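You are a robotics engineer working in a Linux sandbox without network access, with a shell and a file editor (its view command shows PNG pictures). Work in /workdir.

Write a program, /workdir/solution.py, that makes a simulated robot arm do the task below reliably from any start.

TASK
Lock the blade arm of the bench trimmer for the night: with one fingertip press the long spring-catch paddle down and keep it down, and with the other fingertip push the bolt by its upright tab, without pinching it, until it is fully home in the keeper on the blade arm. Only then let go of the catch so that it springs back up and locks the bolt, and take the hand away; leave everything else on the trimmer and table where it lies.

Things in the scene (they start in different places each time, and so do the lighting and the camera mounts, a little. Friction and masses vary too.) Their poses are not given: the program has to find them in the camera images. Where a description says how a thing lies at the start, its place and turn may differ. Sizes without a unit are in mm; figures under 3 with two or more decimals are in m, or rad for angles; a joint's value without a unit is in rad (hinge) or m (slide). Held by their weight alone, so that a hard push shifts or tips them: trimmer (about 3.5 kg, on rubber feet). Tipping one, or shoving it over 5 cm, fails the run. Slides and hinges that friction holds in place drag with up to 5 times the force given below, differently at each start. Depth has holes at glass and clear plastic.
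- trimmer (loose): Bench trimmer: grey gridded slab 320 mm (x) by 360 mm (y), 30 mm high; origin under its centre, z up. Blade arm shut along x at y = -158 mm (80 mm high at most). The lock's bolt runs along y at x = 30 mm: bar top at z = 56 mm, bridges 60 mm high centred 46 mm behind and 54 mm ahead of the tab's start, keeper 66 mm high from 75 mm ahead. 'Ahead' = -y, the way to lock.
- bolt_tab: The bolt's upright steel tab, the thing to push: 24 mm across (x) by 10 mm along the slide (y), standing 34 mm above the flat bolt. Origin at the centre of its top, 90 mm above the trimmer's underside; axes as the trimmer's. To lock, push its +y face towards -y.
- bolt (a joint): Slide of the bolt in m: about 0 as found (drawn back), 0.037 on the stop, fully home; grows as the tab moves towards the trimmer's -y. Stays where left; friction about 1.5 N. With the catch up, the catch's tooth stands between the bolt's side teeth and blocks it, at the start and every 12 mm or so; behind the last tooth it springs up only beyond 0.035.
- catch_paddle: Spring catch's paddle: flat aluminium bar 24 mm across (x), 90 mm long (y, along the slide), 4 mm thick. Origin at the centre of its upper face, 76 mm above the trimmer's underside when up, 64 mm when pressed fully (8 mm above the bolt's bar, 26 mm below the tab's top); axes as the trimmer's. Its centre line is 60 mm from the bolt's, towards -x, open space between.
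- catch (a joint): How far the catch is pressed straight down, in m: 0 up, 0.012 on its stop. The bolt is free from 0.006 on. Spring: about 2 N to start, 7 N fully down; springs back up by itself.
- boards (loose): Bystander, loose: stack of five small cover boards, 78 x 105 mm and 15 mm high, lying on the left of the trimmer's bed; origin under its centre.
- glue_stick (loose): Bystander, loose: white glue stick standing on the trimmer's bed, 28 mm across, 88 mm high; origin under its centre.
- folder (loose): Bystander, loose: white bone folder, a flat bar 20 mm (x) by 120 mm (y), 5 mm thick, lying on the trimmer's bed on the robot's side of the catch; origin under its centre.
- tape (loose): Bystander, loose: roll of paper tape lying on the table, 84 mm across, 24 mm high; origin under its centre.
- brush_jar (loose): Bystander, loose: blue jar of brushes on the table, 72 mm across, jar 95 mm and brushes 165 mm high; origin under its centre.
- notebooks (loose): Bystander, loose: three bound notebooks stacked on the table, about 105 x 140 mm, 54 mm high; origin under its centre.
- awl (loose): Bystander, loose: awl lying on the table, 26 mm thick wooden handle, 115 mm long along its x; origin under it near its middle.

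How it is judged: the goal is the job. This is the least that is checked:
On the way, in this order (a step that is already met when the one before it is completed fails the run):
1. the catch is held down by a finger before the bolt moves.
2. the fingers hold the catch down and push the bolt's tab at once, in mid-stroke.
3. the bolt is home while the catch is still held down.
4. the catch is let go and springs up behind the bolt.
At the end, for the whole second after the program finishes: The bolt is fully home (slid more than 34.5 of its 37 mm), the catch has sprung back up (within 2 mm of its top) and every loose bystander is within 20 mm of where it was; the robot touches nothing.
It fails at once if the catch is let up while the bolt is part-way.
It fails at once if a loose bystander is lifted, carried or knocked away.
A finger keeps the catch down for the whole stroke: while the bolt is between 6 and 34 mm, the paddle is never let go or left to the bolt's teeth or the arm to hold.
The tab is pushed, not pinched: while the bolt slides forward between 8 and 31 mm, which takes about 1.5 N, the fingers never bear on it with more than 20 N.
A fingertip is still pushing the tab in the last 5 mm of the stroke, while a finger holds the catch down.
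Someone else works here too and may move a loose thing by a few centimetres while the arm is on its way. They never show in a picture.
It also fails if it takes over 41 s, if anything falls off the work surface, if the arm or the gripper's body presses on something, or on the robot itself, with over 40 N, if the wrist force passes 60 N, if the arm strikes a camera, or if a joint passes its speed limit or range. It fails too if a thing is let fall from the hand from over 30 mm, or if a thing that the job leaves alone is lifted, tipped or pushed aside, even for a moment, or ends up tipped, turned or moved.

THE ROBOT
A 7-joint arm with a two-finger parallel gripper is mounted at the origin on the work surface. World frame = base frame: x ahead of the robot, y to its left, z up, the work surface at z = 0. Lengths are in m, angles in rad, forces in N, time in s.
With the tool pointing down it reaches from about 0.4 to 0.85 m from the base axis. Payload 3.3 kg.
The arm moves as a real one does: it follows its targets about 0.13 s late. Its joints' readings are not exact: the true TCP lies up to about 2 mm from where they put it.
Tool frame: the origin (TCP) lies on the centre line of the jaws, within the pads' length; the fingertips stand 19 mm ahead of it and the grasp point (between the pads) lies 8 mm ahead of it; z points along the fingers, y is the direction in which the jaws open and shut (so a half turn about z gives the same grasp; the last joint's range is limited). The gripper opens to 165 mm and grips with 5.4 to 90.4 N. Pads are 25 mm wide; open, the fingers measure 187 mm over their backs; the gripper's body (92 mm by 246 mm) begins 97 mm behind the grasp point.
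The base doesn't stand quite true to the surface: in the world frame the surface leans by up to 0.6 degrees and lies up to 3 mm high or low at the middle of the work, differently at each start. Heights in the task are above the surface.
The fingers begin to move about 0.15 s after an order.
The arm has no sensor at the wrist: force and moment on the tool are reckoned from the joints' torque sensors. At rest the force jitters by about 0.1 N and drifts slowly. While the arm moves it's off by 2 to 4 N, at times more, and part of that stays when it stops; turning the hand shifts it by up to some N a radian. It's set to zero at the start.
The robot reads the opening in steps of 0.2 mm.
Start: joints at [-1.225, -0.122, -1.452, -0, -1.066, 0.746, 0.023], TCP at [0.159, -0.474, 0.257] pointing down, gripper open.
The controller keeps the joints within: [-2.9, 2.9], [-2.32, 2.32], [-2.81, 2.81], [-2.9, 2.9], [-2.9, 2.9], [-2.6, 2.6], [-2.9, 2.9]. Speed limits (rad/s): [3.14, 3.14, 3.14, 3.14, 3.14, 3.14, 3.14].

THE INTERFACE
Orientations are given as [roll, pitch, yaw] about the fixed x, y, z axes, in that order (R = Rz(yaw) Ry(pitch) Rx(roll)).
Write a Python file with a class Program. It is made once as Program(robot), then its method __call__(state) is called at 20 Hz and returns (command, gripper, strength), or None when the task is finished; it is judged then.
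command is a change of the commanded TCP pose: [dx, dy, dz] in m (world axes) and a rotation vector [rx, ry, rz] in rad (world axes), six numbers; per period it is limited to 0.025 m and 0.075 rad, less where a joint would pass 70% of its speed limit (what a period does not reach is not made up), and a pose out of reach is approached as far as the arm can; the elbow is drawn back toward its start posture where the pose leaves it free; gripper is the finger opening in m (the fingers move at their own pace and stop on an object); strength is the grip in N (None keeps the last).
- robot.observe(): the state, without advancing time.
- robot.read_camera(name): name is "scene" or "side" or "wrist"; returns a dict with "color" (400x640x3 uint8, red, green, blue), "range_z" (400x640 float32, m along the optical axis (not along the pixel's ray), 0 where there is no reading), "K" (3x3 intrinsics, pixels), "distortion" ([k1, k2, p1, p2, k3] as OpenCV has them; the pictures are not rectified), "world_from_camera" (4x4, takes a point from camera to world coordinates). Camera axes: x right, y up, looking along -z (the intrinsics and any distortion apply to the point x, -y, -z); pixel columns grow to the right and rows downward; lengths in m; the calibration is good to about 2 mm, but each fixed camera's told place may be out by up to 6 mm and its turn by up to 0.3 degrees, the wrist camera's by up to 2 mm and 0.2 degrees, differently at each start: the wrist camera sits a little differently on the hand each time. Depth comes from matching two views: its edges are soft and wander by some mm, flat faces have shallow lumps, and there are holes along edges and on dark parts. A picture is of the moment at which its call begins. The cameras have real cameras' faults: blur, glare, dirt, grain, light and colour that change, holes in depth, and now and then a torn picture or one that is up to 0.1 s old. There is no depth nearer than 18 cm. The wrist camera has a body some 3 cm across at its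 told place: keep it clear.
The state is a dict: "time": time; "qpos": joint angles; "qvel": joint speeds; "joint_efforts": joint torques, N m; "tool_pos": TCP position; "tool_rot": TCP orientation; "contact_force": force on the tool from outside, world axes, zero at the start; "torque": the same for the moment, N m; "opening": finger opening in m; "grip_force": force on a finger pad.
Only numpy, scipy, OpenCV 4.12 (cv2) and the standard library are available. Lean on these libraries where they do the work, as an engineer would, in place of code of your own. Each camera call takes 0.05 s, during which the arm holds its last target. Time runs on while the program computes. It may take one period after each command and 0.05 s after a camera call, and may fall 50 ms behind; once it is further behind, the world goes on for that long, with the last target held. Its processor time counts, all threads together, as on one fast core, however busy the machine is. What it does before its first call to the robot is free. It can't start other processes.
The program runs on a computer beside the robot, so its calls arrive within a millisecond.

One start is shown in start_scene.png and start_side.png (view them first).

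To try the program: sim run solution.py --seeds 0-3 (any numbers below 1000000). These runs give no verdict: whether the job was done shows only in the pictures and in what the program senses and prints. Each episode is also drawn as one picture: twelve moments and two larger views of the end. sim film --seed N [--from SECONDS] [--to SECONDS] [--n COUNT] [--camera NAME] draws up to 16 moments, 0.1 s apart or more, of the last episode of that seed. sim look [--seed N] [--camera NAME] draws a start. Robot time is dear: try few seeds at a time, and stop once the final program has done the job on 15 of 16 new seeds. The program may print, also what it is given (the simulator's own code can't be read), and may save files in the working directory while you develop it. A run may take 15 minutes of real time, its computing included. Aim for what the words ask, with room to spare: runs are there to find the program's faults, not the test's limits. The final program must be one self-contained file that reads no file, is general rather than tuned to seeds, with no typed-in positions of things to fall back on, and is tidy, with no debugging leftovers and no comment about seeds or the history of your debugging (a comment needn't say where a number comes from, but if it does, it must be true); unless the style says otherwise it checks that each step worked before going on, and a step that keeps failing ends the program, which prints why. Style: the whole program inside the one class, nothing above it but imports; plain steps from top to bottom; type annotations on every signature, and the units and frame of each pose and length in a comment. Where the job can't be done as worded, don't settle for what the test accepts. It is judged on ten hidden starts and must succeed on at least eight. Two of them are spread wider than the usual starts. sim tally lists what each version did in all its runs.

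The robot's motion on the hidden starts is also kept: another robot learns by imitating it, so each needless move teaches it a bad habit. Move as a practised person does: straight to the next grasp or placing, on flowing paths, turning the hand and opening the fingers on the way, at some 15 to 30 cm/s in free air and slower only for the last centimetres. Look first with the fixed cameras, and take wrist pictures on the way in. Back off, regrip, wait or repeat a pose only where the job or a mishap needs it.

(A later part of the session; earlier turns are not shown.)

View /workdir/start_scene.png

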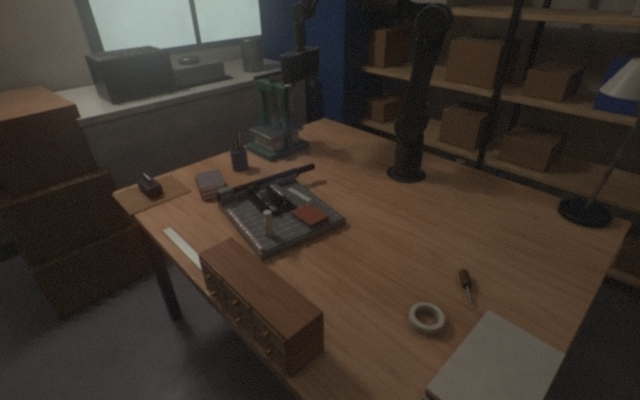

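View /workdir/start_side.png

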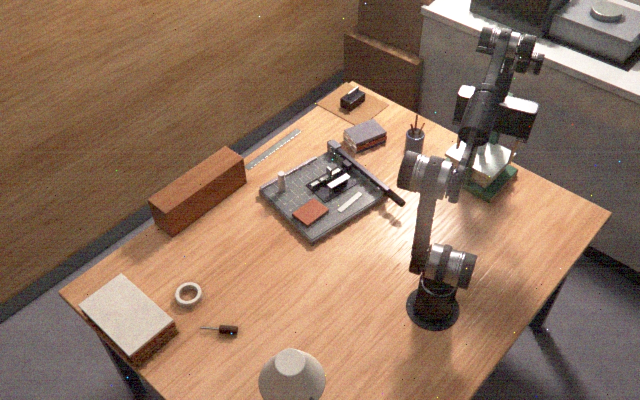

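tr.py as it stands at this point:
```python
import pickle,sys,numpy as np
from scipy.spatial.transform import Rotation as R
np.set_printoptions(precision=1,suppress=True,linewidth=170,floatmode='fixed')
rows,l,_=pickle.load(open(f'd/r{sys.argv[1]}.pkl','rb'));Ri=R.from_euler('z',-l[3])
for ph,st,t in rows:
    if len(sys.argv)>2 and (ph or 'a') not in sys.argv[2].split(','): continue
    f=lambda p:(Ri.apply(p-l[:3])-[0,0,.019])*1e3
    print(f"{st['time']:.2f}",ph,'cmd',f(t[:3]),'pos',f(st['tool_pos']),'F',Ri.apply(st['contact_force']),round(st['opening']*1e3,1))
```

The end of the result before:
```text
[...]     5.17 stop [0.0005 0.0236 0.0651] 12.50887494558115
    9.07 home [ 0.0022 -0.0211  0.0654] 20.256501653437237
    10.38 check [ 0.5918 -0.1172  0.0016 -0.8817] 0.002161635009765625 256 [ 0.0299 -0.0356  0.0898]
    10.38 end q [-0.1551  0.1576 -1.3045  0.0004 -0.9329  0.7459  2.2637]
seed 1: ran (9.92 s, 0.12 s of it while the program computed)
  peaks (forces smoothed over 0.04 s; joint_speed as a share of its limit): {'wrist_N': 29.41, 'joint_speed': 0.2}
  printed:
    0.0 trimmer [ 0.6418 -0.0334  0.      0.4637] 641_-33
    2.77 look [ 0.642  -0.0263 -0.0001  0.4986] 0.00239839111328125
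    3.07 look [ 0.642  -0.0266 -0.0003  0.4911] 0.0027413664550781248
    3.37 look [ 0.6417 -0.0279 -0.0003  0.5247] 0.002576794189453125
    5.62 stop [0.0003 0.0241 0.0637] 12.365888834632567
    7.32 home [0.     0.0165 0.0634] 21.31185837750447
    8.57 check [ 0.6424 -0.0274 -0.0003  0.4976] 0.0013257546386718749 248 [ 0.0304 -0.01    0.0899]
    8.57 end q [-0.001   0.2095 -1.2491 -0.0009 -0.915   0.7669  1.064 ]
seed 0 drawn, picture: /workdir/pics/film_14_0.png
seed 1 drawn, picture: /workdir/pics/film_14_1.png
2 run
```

```bash
cd /workdir; python3 tr.py 641_-33 ; python3 tr.py 591_-125 press,push,out
```

```text
0.00  cmd [-638.3 -153.4  236.1] pos [-639.8 -153.8  236.1] F [0.0 0.0 0.0] 165.3
0.27  cmd [-635.4 -152.6  236.1] pos [-639.7 -153.8  236.1] F [-0.2  0.3 -0.2] 165.3
0.32  cmd [-631.1 -151.4  236.1] pos [-639.5 -153.8  236.1] F [-0.3  0.3  0.1] 165.3
0.37  cmd [-625.3 -149.9  236.1] pos [-638.4 -154.0  236.5] F [-0.6 -0.1 -1.0] 165.3
0.42  cmd [-618.1 -147.9  236.1] pos [-636.0 -153.6  237.0] F [-1.3  1.5  0.1] 159.6
0.47  cmd [-609.4 -145.6  236.1] pos [-632.2 -152.4  237.4] F [-0.6 -0.3  0.4] 148.9
0.52  cmd [-599.2 -142.8  236.1] pos [-626.8 -151.0  237.7] F [-2.4  0.4  0.3] 136.5
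0.57  cmd [-587.7 -139.7  236.1] pos [-620.1 -149.2  238.0] F [-0.3 -0.6  0.6] 123.5
0.62  cmd [-574.6 -136.1  236.1] pos [-611.8 -146.9  238.2] F [-0.6 -0.7 -0.2] 110.5
0.67  cmd [-561.1 -132.5  236.1] pos [-602.1 -144.4  238.3] F [-0.4 -0.0 -0.6] 97.3
0.72  cmd [-547.6 -128.8  236.1] pos [-591.1 -141.5  238.4] F [-1.3  0.4 -0.8] 83.9
0.77  cmd [-534.1 -125.2  236.1] pos [-578.8 -138.2  238.5] F [0.5 0.1 0.4] 70.7
0.82  cmd [-520.6 -121.5  236.1] pos [-565.9 -134.7  238.6] F [ 1.2  1.5 -0.7] 58.1
0.87  cmd [-507.1 -117.8  236.1] pos [-552.5 -131.1  238.7] F [ 0.0  0.7 -0.5] 52.2
0.92  cmd [-493.6 -114.2  236.1] pos [-539.1 -127.5  238.7] F [-0.3  1.3  0.3] 50.0
0.97  cmd [-480.0 -110.5  236.1] pos [-525.6 -123.8  238.8] F [-0.2  0.3  0.6] 49.4
1.02  cmd [-466.5 -106.9  236.1] pos [-512.1 -120.2  238.8] F [ 0.2 -0.6  0.2] 49.1
1.07  cmd [-453.0 -103.2  236.1] pos [-498.6 -116.6  238.8] F [ 0.3 -0.1 -0.7] 49.1
1.12  cmd [-439.5  -99.5  236.1] pos [-485.1 -112.9  238.8] F [ 1.0  0.4 -0.4] 49.1
1.17  cmd [-426.0  -95.9  236.1] pos [-471.5 -109.2  238.8] F [0.9 0.5 0.5] 49.1
1.22  cmd [-412.5  -92.2  236.1] pos [-458.1 -105.5  238.8] F [0.3 0.2 0.8] 49.1
1.27  cmd [-399.0  -88.5  236.1] pos [-444.6 -101.8  238.8] F [-0.4  0.3 -0.1] 49.1
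1.32  cmd [-385.5  -84.9  236.1] pos [-431.1  -98.1  238.8] F [-0.1 -0.2  0.7] 49.1
1.37  cmd [-371.9  -81.2  236.1] pos [-417.6  -94.4  238.8] F [0.3 0.3 0.8] 49.1
1.42  cmd [-358.4  -77.6  236.1] pos [-404.3  -90.2  238.7] F [0.5 0.8 0.1] 49.1
1.47  cmd [-344.9  -73.9  236.1] pos [-391.2  -85.6  238.1] F [ 0.7 -0.5 -0.6] 49.1
1.52  cmd [-331.4  -70.2  236.1] pos [-378.2  -80.9  237.6] F [ 0.4 -0.2 -0.1] 49.1
1.57  cmd [-317.9  -66.6  236.1] pos [-365.2  -76.5  237.5] F [ 0.0  0.8 -1.0] 49.1
1.62  cmd [-304.4  -62.9  236.1] pos [-351.8  -72.9  237.5] F [1.0 1.1 0.1] 49.1
1.67  cmd [-290.9  -59.3  236.1] pos [-338.3  -69.4  237.5] F [ 0.2 -0.0 -1.0] 49.1
1.72  cmd [-277.4  -55.6  236.1] pos [-324.9  -65.8  237.5] F [ 0.0  0.5 -0.3] 49.1
1.77  cmd [-263.8  -51.9  236.1] pos [-311.5  -62.2  237.5] F [ 0.3  0.4 -1.2] 49.1
1.82  cmd [-250.3  -48.3  236.1] pos [-298.0  -58.6  237.6] F [-0.8  0.2  0.2] 49.1
1.87  cmd [-236.8  -44.6  236.1] pos [-284.7  -54.9  237.6] F [ 0.9 -0.2  0.1] 49.1
1.92  cmd [-223.3  -40.9  236.1] pos [-271.2  -51.3  237.6] F [-0.0  0.1  0.4] 49.1
1.97  cmd [-209.8  -37.3  236.1] pos [-257.8  -47.7  237.6] F [1.4 1.5 0.2] 49.1
2.02  cmd [-196.3  -33.6  236.1] pos [-244.4  -44.1  237.6] F [ 0.1  0.9 -1.2] 49.1
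2.07  cmd [-182.8  -30.0  236.1] pos [-230.9  -40.5  237.6] F [-0.5 -0.6 -1.0] 49.1
2.12  cmd [-169.3  -26.3  236.1] pos [-217.5  -36.8  237.7] F [-0.3 -0.6 -0.3] 49.1
2.17  cmd [-155.7  -22.6  236.1] pos [-204.1  -33.2  237.6] F [ 0.4  0.6 -1.2] 49.1
2.22  cmd [-142.2  -19.0  236.1] pos [-190.6  -29.6  237.7] F [ 0.5 -0.0  0.6] 49.1
2.27  cmd [-128.7  -15.3  236.1] pos [-177.2  -26.0  237.7] F [-0.1  0.1 -0.2] 49.1
2.32  cmd [-115.2  -11.7  236.1] pos [-163.7  -22.4  237.7] F [-0.1  0.8 -0.1] 49.1
2.37  cmd [-101.7   -8.0  236.1] pos [-150.3  -18.8  237.7] F [ 0.2  0.3 -0.5] 49.1
2.42  cmd [-88.7  -4.5 236.1] pos [-136.8  -15.1  237.7] F [-0.0 -0.1  1.0] 49.1
2.47  cmd [-76.6  -1.2 236.1] pos [-123.3  -11.5  237.8] F [-0.0  0.0 -0.2] 49.1
2.52  cmd [-64.8   2.0 234.7] pos [-109.9   -8.0  237.8] F [ 0.8 -0.0  0.5] 49.1
2.57  cmd [-53.3   5.1 231.7] pos [-96.5  -4.6 237.7] F [ 0.8 -0.4 -0.4] 49.1
2.62  cmd [-42.5   8.0 227.5] pos [-83.1  -1.3 237.4] F [ 1.9 -0.0  0.3] 49.1
2.67  cmd [-32.6  10.7 222.0] pos [-70.2   2.4 236.3] F [0.5 0.2 0.8] 49.1
2.72  cmd [-23.9  13.1 215.7] pos [-58.2   6.1 234.0] F [ 2.1  2.0 -0.1] 49.1
2.77  cmd [-16.5  15.1 208.8] pos [-47.4   9.0 230.3] F [0.6 1.0 1.5] 49.1
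2.87  cmd [ -9.9  17.5 201.7] pos [-30.7  14.5 220.6] F [ 2.3  1.4 -0.2] 49.1
2.92  cmd [ -4.9  19.8 194.3] pos [-26.1  16.0 217.0] F [ 0.0 -0.0  0.1] 49.1
2.97  cmd [ -1.3  21.9 187.0] pos [-21.0  17.3 212.3] F [-0.1  1.3  2.0] 49.1
3.02  cmd [  0.8  23.4 179.5] pos [-14.5  17.8 206.4] F [1.7 0.1 1.0] 49.1
3.07  cmd [  1.6  24.3 172.0] pos [ -7.8  18.2 200.6] F [0.6 1.2 1.7] 49.1
3.17  cmd [  1.4  24.5 164.5] pos [ -0.0  22.0 188.0] F [ 1.0  0.0 -0.7] 49.1
3.22  cmd [  1.2  24.7 157.0] pos [  1.1  23.5 183.1] F [2.0 1.0 1.7] 49.1
3.27  cmd [  1.1  24.8 149.5] pos [  1.8  23.9 177.3] F [0.6 1.1 2.2] 49.1
3.32  cmd [  1.0  24.9 142.0] pos [  2.1  24.0 170.5] F [1.5 1.2 1.9] 49.1
3.37  cmd [  1.0  24.9 134.5] pos [  2.0  24.1 163.0] F [2.1 1.9 1.4] 49.1
3.47  cmd [  0.7  24.8 127.0] pos [  0.9  24.7 149.1] F [ 2.1  0.3 -0.7] 49.1
3.52  cmd [  0.5  24.7 119.5] pos [  0.1  25.1 144.4] F [3.0 1.5 1.2] 49.1
3.57 press cmd [  0.5  24.7 115.5] pos [ -0.0  25.1 138.8] F [1.2 0.4 1.8] 49.1
3.62 press cmd [  0.5  24.7 111.5] pos [  0.5  24.8 132.2] F [ 1.6 -0.2  0.2] 49.1
3.67 press cmd [  0.5  24.7 107.5] pos [  0.7  24.6 125.6] F [1.7 0.7 0.6] 49.1
3.72 press cmd [  0.5  24.7 103.5] pos [  0.6  24.7 120.2] F [ 1.7  1.0 -0.2] 49.1
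3.77 press cmd [ 0.5 24.7 99.5] pos [  0.4  24.8 115.6] F [ 1.9  2.5 -0.8] 49.1
3.82 press cmd [ 0.5 24.7 95.5] pos [  0.2  24.9 111.5] F [ 2.2  1.6 -0.3] 49.1
3.87 press cmd [ 0.5 24.7 91.5] pos [  0.0  25.0 107.5] F [1.1 1.2 1.1] 49.1
3.92 press cmd [ 0.5 24.7 87.5] pos [  0.2  24.7 103.6] F [2.0 0.6 0.9] 49.1
3.97 press cmd [ 0.5 24.7 84.0] pos [ 0.4 24.6 99.6] F [1.3 0.8 0.4] 49.1
4.02 press cmd [ 0.5 24.7 81.0] pos [ 0.4 24.5 95.7] F [1.6 1.5 0.8] 49.1
4.07 press cmd [ 0.5 24.7 78.5] pos [ 0.3 24.4 91.7] F [ 2.5  1.6 -0.1] 49.1
4.12 press cmd [ 0.5 24.7 76.3] pos [ 0.3 24.4 88.1] F [ 2.0 -0.1  0.5] 49.1
4.17 press cmd [ 0.5 24.7 74.4] pos [ 0.2 24.4 84.9] F [1.5 1.1 0.6] 49.1
4.22 press cmd [ 0.5 24.7 72.9] pos [ 0.2 24.3 82.1] F [ 0.8  0.6 -0.7] 49.1
4.27 press cmd [ 0.5 24.7 71.5] pos [ 0.2 24.3 79.8] F [1.3 1.1 0.6] 49.1
4.32 press cmd [ 0.5 24.7 70.4] pos [ 0.3 24.2 77.8] F [1.6 1.2 0.6] 49.1
4.37 press cmd [ 0.5 24.7 69.5] pos [ 0.3 24.1 76.2] F [ 0.8  1.6 -0.3] 49.1
4.42 press cmd [ 0.5 24.7 68.6] pos [ 0.3 24.1 74.9] F [0.5 0.9 1.3] 49.1
4.47 press cmd [ 0.5 24.7 67.9] pos [ 0.3 24.2 73.9] F [0.4 0.6 2.1] 49.1
4.52 press cmd [ 0.5 24.7 67.3] pos [ 0.3 24.1 73.0] F [0.8 0.5 2.3] 49.1
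4.57 press cmd [ 0.5 24.7 66.8] pos [ 0.3 24.1 72.2] F [1.4 1.2 2.5] 49.1
4.62 press cmd [ 0.5 24.7 66.4] pos [ 0.3 24.1 71.4] F [0.2 1.2 3.8] 49.1
4.67 press cmd [ 0.5 24.7 66.0] pos [ 0.3 24.1 70.8] F [0.6 1.7 3.9] 49.1
4.72 press cmd [ 0.5 24.7 65.6] pos [ 0.3 24.1 70.2] F [0.7 2.0 3.9] 49.1
4.77 press cmd [ 0.5 24.7 65.2] pos [ 0.3 24.2 69.7] F [0.9 2.2 4.8] 49.1
4.82 press cmd [ 0.5 24.7 64.8] pos [ 0.3 24.1 69.2] F [1.3 1.7 5.0] 49.1
4.87 press cmd [ 0.5 24.7 64.4] pos [ 0.2 24.1 68.8] F [1.1 1.2 5.7] 49.1
4.92 press cmd [ 0.5 24.7 64.0] pos [ 0.2 24.2 68.3] F [0.4 1.4 5.5] 49.1
4.97 press cmd [ 0.5 24.7 63.6] pos [ 0.3 24.2 67.9] F [0.4 0.7 5.2] 49.1
5.02 press cmd [ 0.5 24.7 63.2] pos [ 0.2 24.1 67.4] F [0.7 1.0 6.1] 49.1
5.07 press cmd [ 0.5 24.7 62.8] pos [ 0.3 24.2 67.0] F [0.5 1.4 5.8] 49.1
5.12 press cmd [ 0.5 24.7 62.4] pos [ 0.2 24.2 66.6] F [0.9 1.9 6.6] 49.1
5.17 press cmd [ 0.5 24.7 62.0] pos [ 0.3 24.1 66.2] F [1.1 2.4 7.1] 49.1
5.22 press cmd [ 0.5 24.7 61.6] pos [ 0.3 24.2 65.8] F [1.3 2.4 7.0] 49.1
5.27 press cmd [ 0.5 24.7 61.2] pos [ 0.3 24.1 65.4] F [1.2 2.8 6.9] 49.1
5.32 press cmd [ 0.5 24.7 60.8] pos [ 0.3 24.1 65.0] F [1.2 2.7 7.3] 49.1
5.37 press cmd [ 0.5 24.7 60.4] pos [ 0.3 24.2 64.6] F [0.7 2.5 7.5] 49.1
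5.42 press cmd [ 0.5 24.7 60.0] pos [ 0.2 24.2 64.2] F [0.6 1.9 7.6] 49.1
5.47 press cmd [ 0.5 24.7 59.6] pos [ 0.3 24.2 63.9] F [0.0 1.9 7.7] 49.1
5.52 press cmd [ 0.5 24.7 59.2] pos [ 0.2 24.2 63.7] F [-0.1  2.4 10.0] 49.1
5.57 press cmd [ 0.5 24.7 58.8] pos [ 0.2 24.1 63.7] F [-0.1  2.6 11.5] 49.1
5.62 press cmd [ 0.5 24.7 58.8] pos [ 0.3 24.1 63.7] F [-0.7  3.0 12.8] 49.1
5.67 press cmd [ 0.5 24.7 58.8] pos [ 0.3 24.2 63.6] F [-1.0  3.2 14.1] 49.1
5.72 press cmd [ 0.5 24.7 58.8] pos [ 0.3 24.2 63.6] F [-1.1  3.4 14.7] 49.1
5.77 press cmd [ 0.5 24.7 58.8] pos [ 0.3 24.2 63.6] F [-1.3  3.4 14.9] 49.1
5.82 press cmd [ 0.5 24.7 58.8] pos [ 0.3 24.1 63.6] F [-1.3  3.4 14.9] 49.1
5.87 press cmd [ 0.5 24.7 58.8] pos [ 0.3 24.1 63.6] F [-1.3  3.4 15.0] 49.1
5.92 press cmd [ 0.5 24.7 58.8] pos [ 0.3 24.2 63.6] F [-1.4  3.4 15.0] 49.1
5.97 press cmd [ 0.5 24.7 58.8] pos [ 0.3 24.1 63.6] F [-1.5  3.6 15.0] 49.1
6.02 press cmd [ 0.5 24.7 59.4] pos [ 0.3 24.1 63.6] F [-1.5  3.5 14.9] 49.1
6.07 press cmd [ 0.5 24.7 60.0] pos [ 0.3 24.2 63.6] F [-1.5  3.5 15.0] 49.1
6.12 press cmd [ 0.5 24.7 60.6] pos [ 0.3 24.1 63.6] F [-1.5  3.5 15.0] 49.1
6.17 press cmd [ 0.5 24.7 61.2] pos [ 0.2 24.2 63.6] F [-1.6  3.5 15.0] 49.1
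6.22 press cmd [ 0.5 24.7 61.2] pos [ 0.3 24.2 63.6] F [-1.5  3.6 15.0] 49.1
6.27 press cmd [ 0.5 24.7 61.2] pos [ 0.3 24.2 63.6] F [-1.6  3.6 15.0] 49.1
6.32 press cmd [ 0.5 24.7 61.2] pos [ 0.3 24.1 63.6] F [-1.6  3.6 14.9] 49.1
6.37 press cmd [ 0.5 24.7 61.2] pos [ 0.3 24.2 63.6] F [-1.7  3.6 15.0] 49.1
6.42 press cmd [ 0.5 24.7 61.2] pos [ 0.3 24.1 63.6] F [-1.6  3.6 15.0] 49.1
6.47 press cmd [ 0.5 24.7 61.2] pos [ 0.3 24.1 63.6] F [-1.6  3.7 15.0] 49.1
6.52 press cmd [ 0.5 24.7 61.2] pos [ 0.3 24.1 63.6] F [-1.6  3.6 15.0] 49.1
6.57 press cmd [ 0.5 24.7 61.2] pos [ 0.3 24.1 63.6] F [-1.5  3.6 15.0] 49.1
6.62 push cmd [ 0.5 23.0 61.2] pos [ 0.3 24.2 63.6] F [-1.6  3.6 15.0] 49.1
6.67 push cmd [ 0.5 21.2 61.2] pos [ 0.3 24.2 63.6] F [-1.5  3.6 15.1] 49.1
6.72 push cmd [ 0.5 19.5 61.2] pos [ 0.2 24.1 63.7] F [-0.5  6.0 14.0] 49.1
6.77 push cmd [ 0.5 17.7 61.2] pos [ 0.2 24.0 63.6] F [ 0.1  7.8 14.7] 49.1
6.82 push cmd [ 0.5 16.0 61.2] pos [ 0.2 23.9 63.6] F [ 1.1 10.6 15.1] 49.1
6.87 push cmd [ 0.5 14.2 61.2] pos [ 0.2 23.8 63.6] F [ 1.7 13.2 15.7] 49.1
6.92 push cmd [ 0.5 12.5 61.2] pos [ 0.2 23.6 63.5] F [ 1.7 15.3 16.3] 49.1
6.97 push cmd [ 0.5 10.7 61.2] pos [ 0.2 23.5 63.5] F [ 2.6 17.4 17.7] 49.1
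7.02 push cmd [ 0.5  9.0 61.2] pos [ 0.2 23.4 63.4] F [ 2.5 19.1 18.6] 49.1
7.07 push cmd [ 0.5  7.2 61.2] pos [ 0.2 23.2 63.4] F [ 2.0 21.2 19.2] 49.1
7.12 push cmd [ 0.5  5.5 61.2] pos [ 0.2 22.3 63.4] F [ 1.2 21.5 18.9] 49.1
7.17 push cmd [ 0.5  3.7 61.2] pos [ 0.2 20.7 63.4] F [ 1.6 21.4 17.3] 49.1
7.22 push cmd [ 0.5  2.0 61.2] pos [ 0.1 19.1 63.4] F [ 2.0 20.5 18.1] 49.1
7.27 push cmd [ 0.5  0.2 61.2] pos [ 0.1 17.5 63.4] F [ 1.6 20.5 17.7] 49.1
7.32 push cmd [ 0.5  0.2 61.2] pos [ 0.0 16.5 63.4] F [ 2.2 24.9 19.6] 49.1
7.37 push cmd [ 0.5  0.2 61.2] pos [ 0.0 15.7 63.4] F [ 1.7 22.9 19.9] 49.1
7.42 push cmd [ 0.5  0.2 61.2] pos [ 0.0 14.4 63.4] F [ 0.8 22.9 18.7] 49.1
7.47 push cmd [ 0.5  0.2 61.2] pos [-0.0 13.7 63.4] F [ 1.1 24.1 18.4] 49.1
7.52 push cmd [ 0.5  0.2 61.2] pos [-0.0 13.6 63.4] F [ 1.2 25.0 18.9] 49.1
7.57 push cmd [ 0.5  0.2 61.2] pos [-0.0 13.5 63.4] F [ 1.2 24.7 18.6] 49.1
7.62 out cmd [ 0.5  0.4 62.7] pos [-0.0 13.5 63.4] F [ 1.2 24.8 18.4] 49.1
7.67 out cmd [ 0.5  0.9 65.7] pos [-0.0 13.5 63.4] F [ 1.3 23.0 17.6] 49.1
7.72 out cmd [ 0.5  1.5 70.1] pos [-0.0 13.3 63.5] F [ 1.2 21.6 15.3] 49.1
7.77 out cmd [ 0.4  2.4 76.1] pos [-0.0 12.7 63.6] F [ 1.8 16.9  8.1] 49.1
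7.82 out cmd [ 0.4  3.4 83.5] pos [-0.1 10.8 64.1] F [ 2.4 10.0  0.8] 49.1
7.87 out cmd [ 0.4  4.7 92.4] pos [-0.3  9.3 66.4] F [ 2.9  7.8 -1.3] 49.1
7.92 out cmd [  0.3   6.1 102.3] pos [-0.4  8.6 70.6] F [ 1.7  6.8 -3.1] 49.1
7.97 out cmd [  0.3   7.6 112.2] pos [-1.0  7.7 76.3] F [ 2.6  1.9 -6.2] 49.1
8.02 out cmd [  0.3   9.0 122.1] pos [-1.8  7.6 84.1] F [ 2.1  3.7 -6.3] 49.1
8.07 out cmd [  0.2  10.4 132.0] pos [-1.8  6.9 94.3] F [ 0.7  1.8 -1.6] 49.1
8.12 out cmd [  0.2  11.8 141.2] pos [ -0.5   5.2 106.4] F [ 0.9  1.0 -0.3] 49.1
8.17 out cmd [  0.1  13.0 149.5] pos [  0.7   4.0 118.3] F [ 3.2 -1.0 -0.2] 49.1
8.22 out cmd [  0.1  14.0 156.9] pos [  0.2   4.1 129.5] F [ 0.8 -0.8 -2.0] 49.1
8.27 out cmd [  0.1  15.0 163.4] pos [ -0.3   6.0 139.6] F [ 0.6  0.5 -0.3] 49.1
8.32 out cmd [  0.1  15.7 168.6] pos [ -0.9   8.2 148.7] F [ 2.1 -0.2 -0.2] 49.1
8.37 out cmd [  0.0  16.3 172.5] pos [ -1.4  10.2 156.7] F [0.4 0.9 1.1] 49.1
8.42 out cmd [  0.0  16.6 175.0] pos [ -0.9  11.8 163.5] F [ 1.5  1.0 -0.7] 49.1
8.47 out cmd [  0.0  16.9 176.8] pos [ -0.4  13.3 169.1] F [0.7 0.9 1.4] 49.1
8.52 out cmd [  0.0  17.1 178.1] pos [  0.0  14.8 173.4] F [ 1.3  1.0 -0.1] 49.1
8.57 out cmd [  0.0  17.1 178.1] pos [  0.6  16.3 176.4] F [ 1.2 -0.2  0.0] 49.1
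3.27 press cmd [  0.2  24.9 114.1] pos [ -0.7  23.9 137.4] F [6.6 0.2 1.9] 49.1
3.33 press cmd [  0.2  24.9 110.1] pos [ -0.5  24.0 130.8] F [7.5 0.4 0.0] 49.1
3.38 press cmd [  0.2  24.9 106.1] pos [ -0.1  24.2 124.2] F [ 7.5  0.6 -0.6] 49.1
3.42 press cmd [  0.2  24.9 102.1] pos [  0.4  24.5 118.8] F [ 8.2  0.2 -1.5] 49.1
3.48 press cmd [ 0.2 24.9 98.1] pos [  0.5  24.4 114.2] F [6.7 0.3 0.5] 49.1
3.52 press cmd [ 0.2 24.9 94.1] pos [  0.5  24.2 110.1] F [ 6.9  0.9 -0.1] 49.1
3.58 press cmd [ 0.2 24.9 90.1] pos [  0.6  24.2 106.1] F [ 6.9  0.3 -0.3] 49.1
3.62 press cmd [ 0.2 24.9 86.2] pos [  0.6  24.0 102.2] F [ 8.5 -0.3 -0.5] 49.1
3.67 press cmd [ 0.2 24.9 82.9] pos [ 0.6 24.0 98.2] F [6.5 0.5 0.3] 49.1
3.73 press cmd [ 0.2 24.9 80.0] pos [ 0.7 23.9 94.2] F [ 7.7  0.3 -0.7] 49.1
3.77 press cmd [ 0.2 24.9 77.6] pos [ 0.6 23.8 90.4] F [ 8.4 -0.2  0.2] 49.1
3.83 press cmd [ 0.2 24.9 75.6] pos [ 0.6 23.7 86.9] F [ 7.8  0.6 -0.2] 49.1
3.88 press cmd [ 0.2 24.9 73.9] pos [ 0.5 23.6 83.9] F [ 7.2  0.2 -0.5] 49.1
3.92 press cmd [ 0.2 24.9 72.4] pos [ 0.5 23.5 81.2] F [ 6.3  0.2 -0.0] 49.1
3.98 press cmd [ 0.2 24.9 71.1] pos [ 0.5 23.5 79.0] F [ 7.3  0.5 -0.4] 49.1
4.03 press cmd [ 0.2 24.9 70.1] pos [ 0.6 23.6 77.2] F [6.5 1.4 1.4] 49.1
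4.08 press cmd [ 0.2 24.9 69.1] pos [ 0.5 23.5 75.9] F [6.7 0.9 1.7] 49.1
4.12 press cmd [ 0.2 24.9 68.4] pos [ 0.6 23.6 74.8] F [8.2 0.7 2.4] 49.1
4.17 press cmd [ 0.2 24.9 67.7] pos [ 0.5 23.6 73.8] F [7.1 1.1 2.5] 49.1
4.22 press cmd [ 0.2 24.9 67.2] pos [ 0.5 23.5 72.9] F [8.0 1.6 3.1] 49.1
4.28 press cmd [ 0.2 24.9 66.7] pos [ 0.5 23.6 72.1] F [8.1 1.2 3.0] 49.1
4.33 press cmd [ 0.2 24.9 66.3] pos [ 0.5 23.6 71.4] F [7.3 0.5 2.5] 49.1
4.38 press cmd [ 0.2 24.9 65.9] pos [ 0.5 23.5 70.7] F [7.5 0.1 2.8] 49.1
4.42 press cmd [ 0.2 24.9 65.5] pos [ 0.5 23.6 70.2] F [7.3 0.6 3.0] 49.1
4.47 press cmd [ 0.2 24.9 65.1] pos [ 0.5 23.5 69.7] F [7.9 0.7 4.0] 49.1
4.53 press cmd [ 0.2 24.9 64.7] pos [ 0.5 23.6 69.2] F [8.1 0.2 5.0] 49.1
4.58 press cmd [ 0.2 24.9 64.3] pos [ 0.5 23.5 68.8] F [7.8 0.5 4.5] 49.1
4.62 press cmd [ 0.2 24.9 63.9] pos [ 0.5 23.5 68.3] F [ 7.3 -0.0  5.1] 49.1
4.67 press cmd [ 0.2 24.9 63.5] pos [ 0.5 23.6 67.8] F [6.7 0.3 4.9] 49.1
4.72 press cmd [ 0.2 24.9 63.1] pos [ 0.5 23.6 67.4] F [6.9 0.4 5.5] 49.1
4.78 press cmd [ 0.2 24.9 62.7] pos [ 0.5 23.6 66.9] F [7.6 0.2 5.3] 49.1
4.83 press cmd [ 0.2 24.9 62.3] pos [ 0.5 23.6 66.6] F [7.3 0.4 5.3] 49.1
4.88 press cmd [ 0.2 24.9 61.9] pos [ 0.5 23.5 66.2] F [7.2 0.2 5.3] 49.1
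4.92 press cmd [ 0.2 24.9 61.5] pos [ 0.5 23.6 65.8] F [7.0 0.8 5.3] 49.1
4.97 press cmd [ 0.2 24.9 61.1] pos [ 0.5 23.6 65.4] F [6.7 0.1 5.0] 49.1
5.03 press cmd [ 0.2 24.9 60.7] pos [ 0.5 23.6 65.2] F [ 6.6 -0.1  8.0] 49.1
5.08 press cmd [ 0.2 24.9 60.3] pos [ 0.5 23.6 65.2] F [6.7 0.0 9.3] 49.1
5.12 press cmd [ 0.2 24.9 59.9] pos [ 0.5 23.6 65.1] F [ 6.4 -0.3 10.6] 49.1
5.17 press cmd [ 0.2 24.9 59.9] pos [ 0.5 23.6 65.1] F [ 6.0 -0.7 12.4] 49.1
5.22 press cmd [ 0.2 24.9 59.9] pos [ 0.5 23.6 65.0] F [ 5.9 -0.8 13.9] 49.1
5.28 press cmd [ 0.2 24.9 59.9] pos [ 0.5 23.6 65.0] F [ 5.8 -0.9 14.4] 49.1
5.33 press cmd [ 0.2 24.9 59.9] pos [ 0.5 23.6 65.0] F [ 5.7 -0.8 14.4] 49.1
5.38 press cmd [ 0.2 24.9 59.9] pos [ 0.6 23.6 65.0] F [ 5.5 -0.8 14.7] 49.1
5.42 press cmd [ 0.2 24.9 59.9] pos [ 0.6 23.6 65.0] F [ 5.6 -0.9 14.7] 49.1
5.47 press cmd [ 0.2 24.9 59.9] pos [ 0.5 23.7 65.0] F [ 5.5 -0.9 14.7] 49.1
5.53 press cmd [ 0.2 24.9 59.9] pos [ 0.6 23.6 65.0] F [ 5.6 -1.0 14.7] 49.1
5.58 press cmd [ 0.2 24.9 60.5] pos [ 0.6 23.6 65.0] F [ 5.5 -0.9 14.6] 49.1
5.62 press cmd [ 0.2 24.9 61.1] pos [ 0.5 23.7 65.0] F [ 5.4 -0.9 14.7] 49.1
5.67 press cmd [ 0.2 24.9 61.7] pos [ 0.6 23.6 65.0] F [ 5.5 -0.9 14.7] 49.1
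5.72 press cmd [ 0.2 24.9 62.3] pos [ 0.5 23.6 65.0] F [ 5.5 -0.9 14.7] 49.1
5.78 press cmd [ 0.2 24.9 62.3] pos [ 0.6 23.6 65.0] F [ 5.4 -0.9 14.8] 49.1
5.83 press cmd [ 0.2 24.9 62.3] pos [ 0.6 23.6 65.0] F [ 5.4 -0.9 14.6] 49.1
5.88 press cmd [ 0.2 24.9 62.3] pos [ 0.5 23.6 65.0] F [ 5.5 -0.9 14.7] 49.1
5.92 press cmd [ 0.2 24.9 62.3] pos [ 0.6 23.6 65.0] F [ 5.5 -0.8 14.7] 49.1
5.97 press cmd [ 0.2 24.9 62.3] pos [ 0.5 23.6 65.0] F [ 5.6 -0.8 14.7] 49.1
6.03 press cmd [ 0.2 24.9 62.3] pos [ 0.5 23.6 65.0] F [ 5.5 -0.7 14.6] 49.1
6.08 press cmd [ 0.2 24.9 62.3] pos [ 0.5 23.6 65.0] F [ 5.5 -0.8 14.6] 49.1
6.12 press cmd [ 0.2 24.9 62.3] pos [ 0.5 23.6 65.0] F [ 5.5 -0.7 14.5] 49.1
6.17 push cmd [ 0.2 23.1 62.3] pos [ 0.5 23.6 65.0] F [ 5.5 -0.7 14.6] 49.1
6.22 push cmd [ 0.2 21.4 62.3] pos [ 0.5 23.7 65.0] F [ 5.5 -0.8 14.5] 49.1
6.28 push cmd [ 0.2 19.6 62.3] pos [ 0.6 23.6 65.0] F [ 4.7  0.9 13.6] 49.1
6.33 push cmd [ 0.2 17.9 62.3] pos [ 0.6 23.5 65.1] F [ 4.4  3.5 11.6] 49.1
6.38 push cmd [ 0.2 16.1 62.3] pos [ 0.6 23.3 65.1] F [ 4.3  6.1 11.3] 49.1
6.42 push cmd [ 0.2 14.4 62.3] pos [ 0.7 23.2 65.1] F [ 2.8  6.9 12.0] 49.1
6.47 push cmd [ 0.2 12.6 62.3] pos [ 0.7 23.1 65.2] F [ 1.5  8.7 12.3] 49.1
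6.53 push cmd [ 0.2 10.9 62.3] pos [ 0.8 22.8 65.3] F [ 3.0 10.1 10.4] 49.1
6.58 push cmd [ 0.2  9.1 62.3] pos [ 1.2 21.7 65.4] F [ 3.5 10.4  9.9] 49.1
6.62 push cmd [ 0.2  7.4 62.3] pos [ 1.7 20.3 65.4] F [3.9 9.6 9.6] 49.1
6.67 push cmd [ 0.2  5.6 62.3] pos [ 2.2 18.9 65.4] F [3.6 9.8 8.9] 49.1
6.72 push cmd [ 0.2  3.9 62.3] pos [ 2.6 17.4 65.5] F [ 4.7 10.2  8.1] 49.1
6.78 push cmd [ 0.2  2.1 62.3] pos [ 3.0 15.8 65.5] F [4.9 9.1 8.2] 49.1
6.83 push cmd [ 0.2  0.4 62.3] pos [ 3.1 15.4 65.5] F [ 3.2 14.2  6.9] 49.1
6.88 push cmd [ 0.2 -1.4 62.3] pos [ 3.1 15.0 65.6] F [ 2.6 16.3  6.1] 49.1
6.92 push cmd [ 0.2 -3.1 62.3] pos [ 3.1 14.1 65.5] F [ 3.3 17.0  6.7] 49.1
6.97 push cmd [ 0.2 -4.9 62.3] pos [ 3.1 12.8 65.6] F [ 3.3 16.8  6.6] 49.1
7.03 push cmd [ 0.2 -6.6 62.3] pos [ 3.0 11.3 65.6] F [ 4.7 16.3  4.9] 49.1
7.08 push cmd [ 0.2 -8.4 62.3] pos [ 3.0  9.6 65.6] F [ 3.8 17.2  6.5] 49.1
7.12 push cmd [  0.2 -10.1  62.3] pos [ 3.0  7.9 65.6] F [ 3.3 17.3  7.4] 49.1
7.17 push cmd [  0.2 -11.9  62.3] pos [ 2.9  6.1 65.6] F [ 4.0 17.4  6.6] 48.9
7.22 push cmd [  0.2 -13.6  62.3] pos [ 2.9  4.2 65.5] F [ 4.4 17.2  6.0] 48.9
7.28 push cmd [  0.2 -15.4  62.3] pos [ 2.8  2.4 65.5] F [ 4.9 17.1  6.2] 48.9
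7.33 push cmd [  0.2 -17.1  62.3] pos [ 2.8  0.5 65.5] F [ 5.1 14.8  6.1] 49.1
7.38 push cmd [  0.2 -18.9  62.3] pos [ 2.7 -1.5 65.5] F [ 4.6 15.1  7.2] 49.1
7.42 push cmd [  0.2 -20.5  62.3] pos [ 2.7 -3.4 65.5] F [ 4.6 14.6  6.1] 49.1
7.47 push cmd [  0.2 -21.9  62.3] pos [ 2.6 -5.4 65.4] F [ 5.5 15.0  6.7] 49.1
7.53 push cmd [  0.2 -23.0  62.3] pos [ 2.6 -7.4 65.4] F [ 4.8 14.9  7.7] 49.1
7.58 push cmd [  0.2 -23.8  62.3] pos [ 2.5 -9.2 65.4] F [ 4.4 13.9  7.1] 49.1
7.62 push cmd [  0.2 -24.3  62.3] pos [  2.5 -10.9  65.4] F [ 4.7 13.6  6.8] 49.1
7.67 push cmd [  0.2 -24.7  62.3] pos [  2.4 -12.2  65.4] F [ 4.2 12.9  7.5] 49.1
7.72 push cmd [  0.2 -25.1  62.3] pos [  2.4 -13.3  65.4] F [ 4.4 13.1  6.7] 49.1
7.78 push cmd [  0.2 -25.5  62.3] pos [  2.4 -14.0  65.4] F [ 4.2 13.7  7.3] 49.1
7.83 push cmd [  0.2 -25.9  62.3] pos [  2.3 -14.6  65.4] F [ 4.6 12.8  7.6] 49.1
7.88 push cmd [  0.2 -26.3  62.3] pos [  2.4 -15.1  65.4] F [ 4.8 13.3  8.2] 49.1
7.92 push cmd [  0.2 -26.7  62.3] pos [  2.3 -15.5  65.4] F [ 5.0 13.2  7.4] 49.1
7.97 push cmd [  0.2 -27.1  62.3] pos [  2.3 -15.9  65.4] F [ 4.8 12.5  7.9] 49.1
8.03 push cmd [  0.2 -27.5  62.3] pos [  2.3 -16.3  65.4] F [ 4.4 12.9  8.1] 49.1
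8.07 push cmd [  0.2 -27.9  62.3] pos [  2.3 -16.7  65.4] F [ 4.5 13.5  8.0] 49.1
8.12 push cmd [  0.2 -28.3  62.3] pos [  2.3 -17.1  65.4] F [ 4.2 13.3  8.2] 49.1
8.18 push cmd [  0.2 -28.7  62.3] pos [  2.3 -17.6  65.4] F [ 4.4 12.9  8.1] 49.1
8.22 push cmd [  0.2 -29.1  62.3] pos [  2.3 -18.0  65.4] F [ 4.1 12.3  8.6] 49.1
8.28 push cmd [  0.2 -29.5  62.3] pos [  2.3 -18.4  65.4] F [ 4.2 12.1  8.8] 49.1
8.32 push cmd [  0.2 -29.9  62.3] pos [  2.3 -18.8  65.4] F [ 4.5 11.6  9.3] 49.1
8.38 push cmd [  0.2 -30.3  62.3] pos [  2.2 -19.2  65.4] F [ 4.4 11.6  8.6] 49.1
8.43 push cmd [  0.2 -30.7  62.3] pos [  2.2 -19.6  65.3] F [ 4.0 11.7  8.8] 49.1
8.47 push cmd [  0.2 -31.1  62.3] pos [  2.2 -20.0  65.4] F [ 4.6 12.2  8.5] 49.1
8.53 push cmd [  0.2 -31.5  62.3] pos [  2.2 -20.4  65.4] F [ 4.4 12.3  8.3] 49.1
8.57 push cmd [  0.2 -31.9  62.3] pos [  2.2 -20.7  65.4] F [ 3.3 14.1  8.1] 49.1
8.62 push cmd [  0.2 -32.3  62.3] pos [  2.2 -20.7  65.4] F [ 3.0 15.1  7.6] 48.9
8.68 push cmd [  0.2 -32.7  62.3] pos [  2.2 -20.9  65.4] F [ 2.8 15.5  7.7] 48.9
8.72 push cmd [  0.2 -33.1  62.3] pos [  2.2 -21.0  65.4] F [ 2.5 16.5  7.3] 48.9
8.78 push cmd [  0.2 -33.5  62.3] pos [  2.2 -20.9  65.4] F [ 2.7 17.3  6.8] 48.9
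8.82 push cmd [  0.2 -33.9  62.3] pos [  2.2 -21.0  65.4] F [ 2.4 17.8  6.6] 48.9
8.88 push cmd [  0.2 -34.3  62.3] pos [  2.2 -21.0  65.4] F [ 2.4 18.4  6.4] 48.9
8.93 push cmd [  0.2 -34.7  62.3] pos [  2.2 -21.1  65.4] F [ 2.6 19.0  6.4] 48.9
8.97 push cmd [  0.2 -35.1  62.3] pos [  2.2 -21.1  65.4] F [ 2.9 19.0  6.2] 48.9
9.03 push cmd [  0.2 -35.5  62.3] pos [  2.2 -21.1  65.4] F [ 2.6 19.2  5.7] 48.9
9.07 push cmd [  0.2 -35.5  62.3] pos [  2.2 -21.1  65.4] F [ 2.7 19.6  5.5] 48.9
9.12 push cmd [  0.2 -35.5  62.3] pos [  2.2 -21.3  65.4] F [ 3.1 19.0  5.6] 48.9
9.18 push cmd [  0.2 -35.5  62.3] pos [  2.4 -21.9  65.4] F [ 3.7 17.7  6.4] 48.9
9.22 push cmd [  0.2 -35.5  62.3] pos [  2.4 -22.1  65.4] F [ 3.5 17.9  6.6] 48.9
9.28 push cmd [  0.2 -35.5  62.3] pos [  2.4 -22.1  65.4] F [ 3.5 18.3  6.8] 48.9
9.32 push cmd [  0.2 -35.5  62.3] pos [  2.4 -22.2  65.4] F [ 3.6 18.4  6.7] 48.9
9.38 out cmd [  0.2 -34.9  63.7] pos [  2.4 -22.2  65.4] F [ 3.7 18.7  6.6] 48.9
9.43 out cmd [  0.2 -33.7  66.4] pos [  2.5 -22.2  65.4] F [ 3.7 18.6  6.5] 48.9
9.47 out cmd [  0.1 -31.8  70.5] pos [  2.4 -22.2  65.4] F [ 3.7 18.7  6.5] 48.9
9.53 out cmd [  0.1 -29.4  76.0] pos [  2.4 -22.2  65.5] F [ 5.0 19.1  0.9] 48.9
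9.57 out cmd [  0.1 -26.3  82.8] pos [  2.3 -22.9  66.3] F [ 8.4 13.8 -6.2] 49.1
9.62 out cmd [  0.1 -22.7  91.0] pos [  2.2 -23.7  69.1] F [ 9.0 11.5 -5.6] 49.1
9.68 out cmd [  0.1 -18.6 100.2] pos [  2.2 -23.6  73.8] F [10.1  6.9 -5.1] 49.1
9.72 out cmd [  0.1 -14.5 109.3] pos [  1.2 -23.6  79.6] F [ 9.6  5.5 -7.9] 49.1
9.78 out cmd [  0.1 -10.4 118.4] pos [ -0.2 -23.3  86.5] F [ 8.1  0.0 -3.2] 49.1
9.82 out cmd [  0.1  -6.4 127.6] pos [ -1.1 -22.5  95.1] F [ 5.9 -1.5 -1.3] 49.1
9.88 out cmd [  0.1  -2.3 136.7] pos [ -0.3 -19.7 104.1] F [ 8.2 -0.6 -1.2] 49.1
9.93 out cmd [  0.0   1.5 145.1] pos [  0.9 -16.1 113.4] F [ 7.7 -0.3 -0.7] 49.1
9.97 out cmd [  0.0   4.9 152.7] pos [  2.1 -12.1 122.6] F [ 7.9 -1.1 -1.0] 49.1
10.03 out cmd [  0.0   7.9 159.4] pos [  2.8  -7.4 131.6] F [ 6.8  0.8 -1.7] 49.1
10.07 out cmd [  0.0  10.5 165.3] pos [  2.6  -3.2 140.2] F [ 7.2  0.7 -1.4] 49.1
10.12 out cmd [  0.0  12.6 170.0] pos [  2.2   0.9 148.1] F [ 7.6  1.8 -0.6] 49.1
10.18 out cmd [  0.0  14.1 173.3] pos [  1.6   4.9 155.1] F [ 6.9  1.8 -1.5] 49.1
10.22 out cmd [  0.0  15.1 175.6] pos [  1.7   7.6 161.4] F [ 8.7 -0.1 -1.4] 49.1
10.28 out cmd [  0.0  15.8 177.2] pos [  1.4   9.7 166.7] F [ 8.7  0.1 -0.9] 49.1
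10.32 out cmd [  0.0  16.3 178.4] pos [  1.2  11.5 171.1] F [7.1 0.7 0.2] 49.1
10.38 out cmd [  0.0  16.3 178.4] pos [  1.0  12.8 174.5] F [ 6.9  0.9 -0.7] 49.1
```

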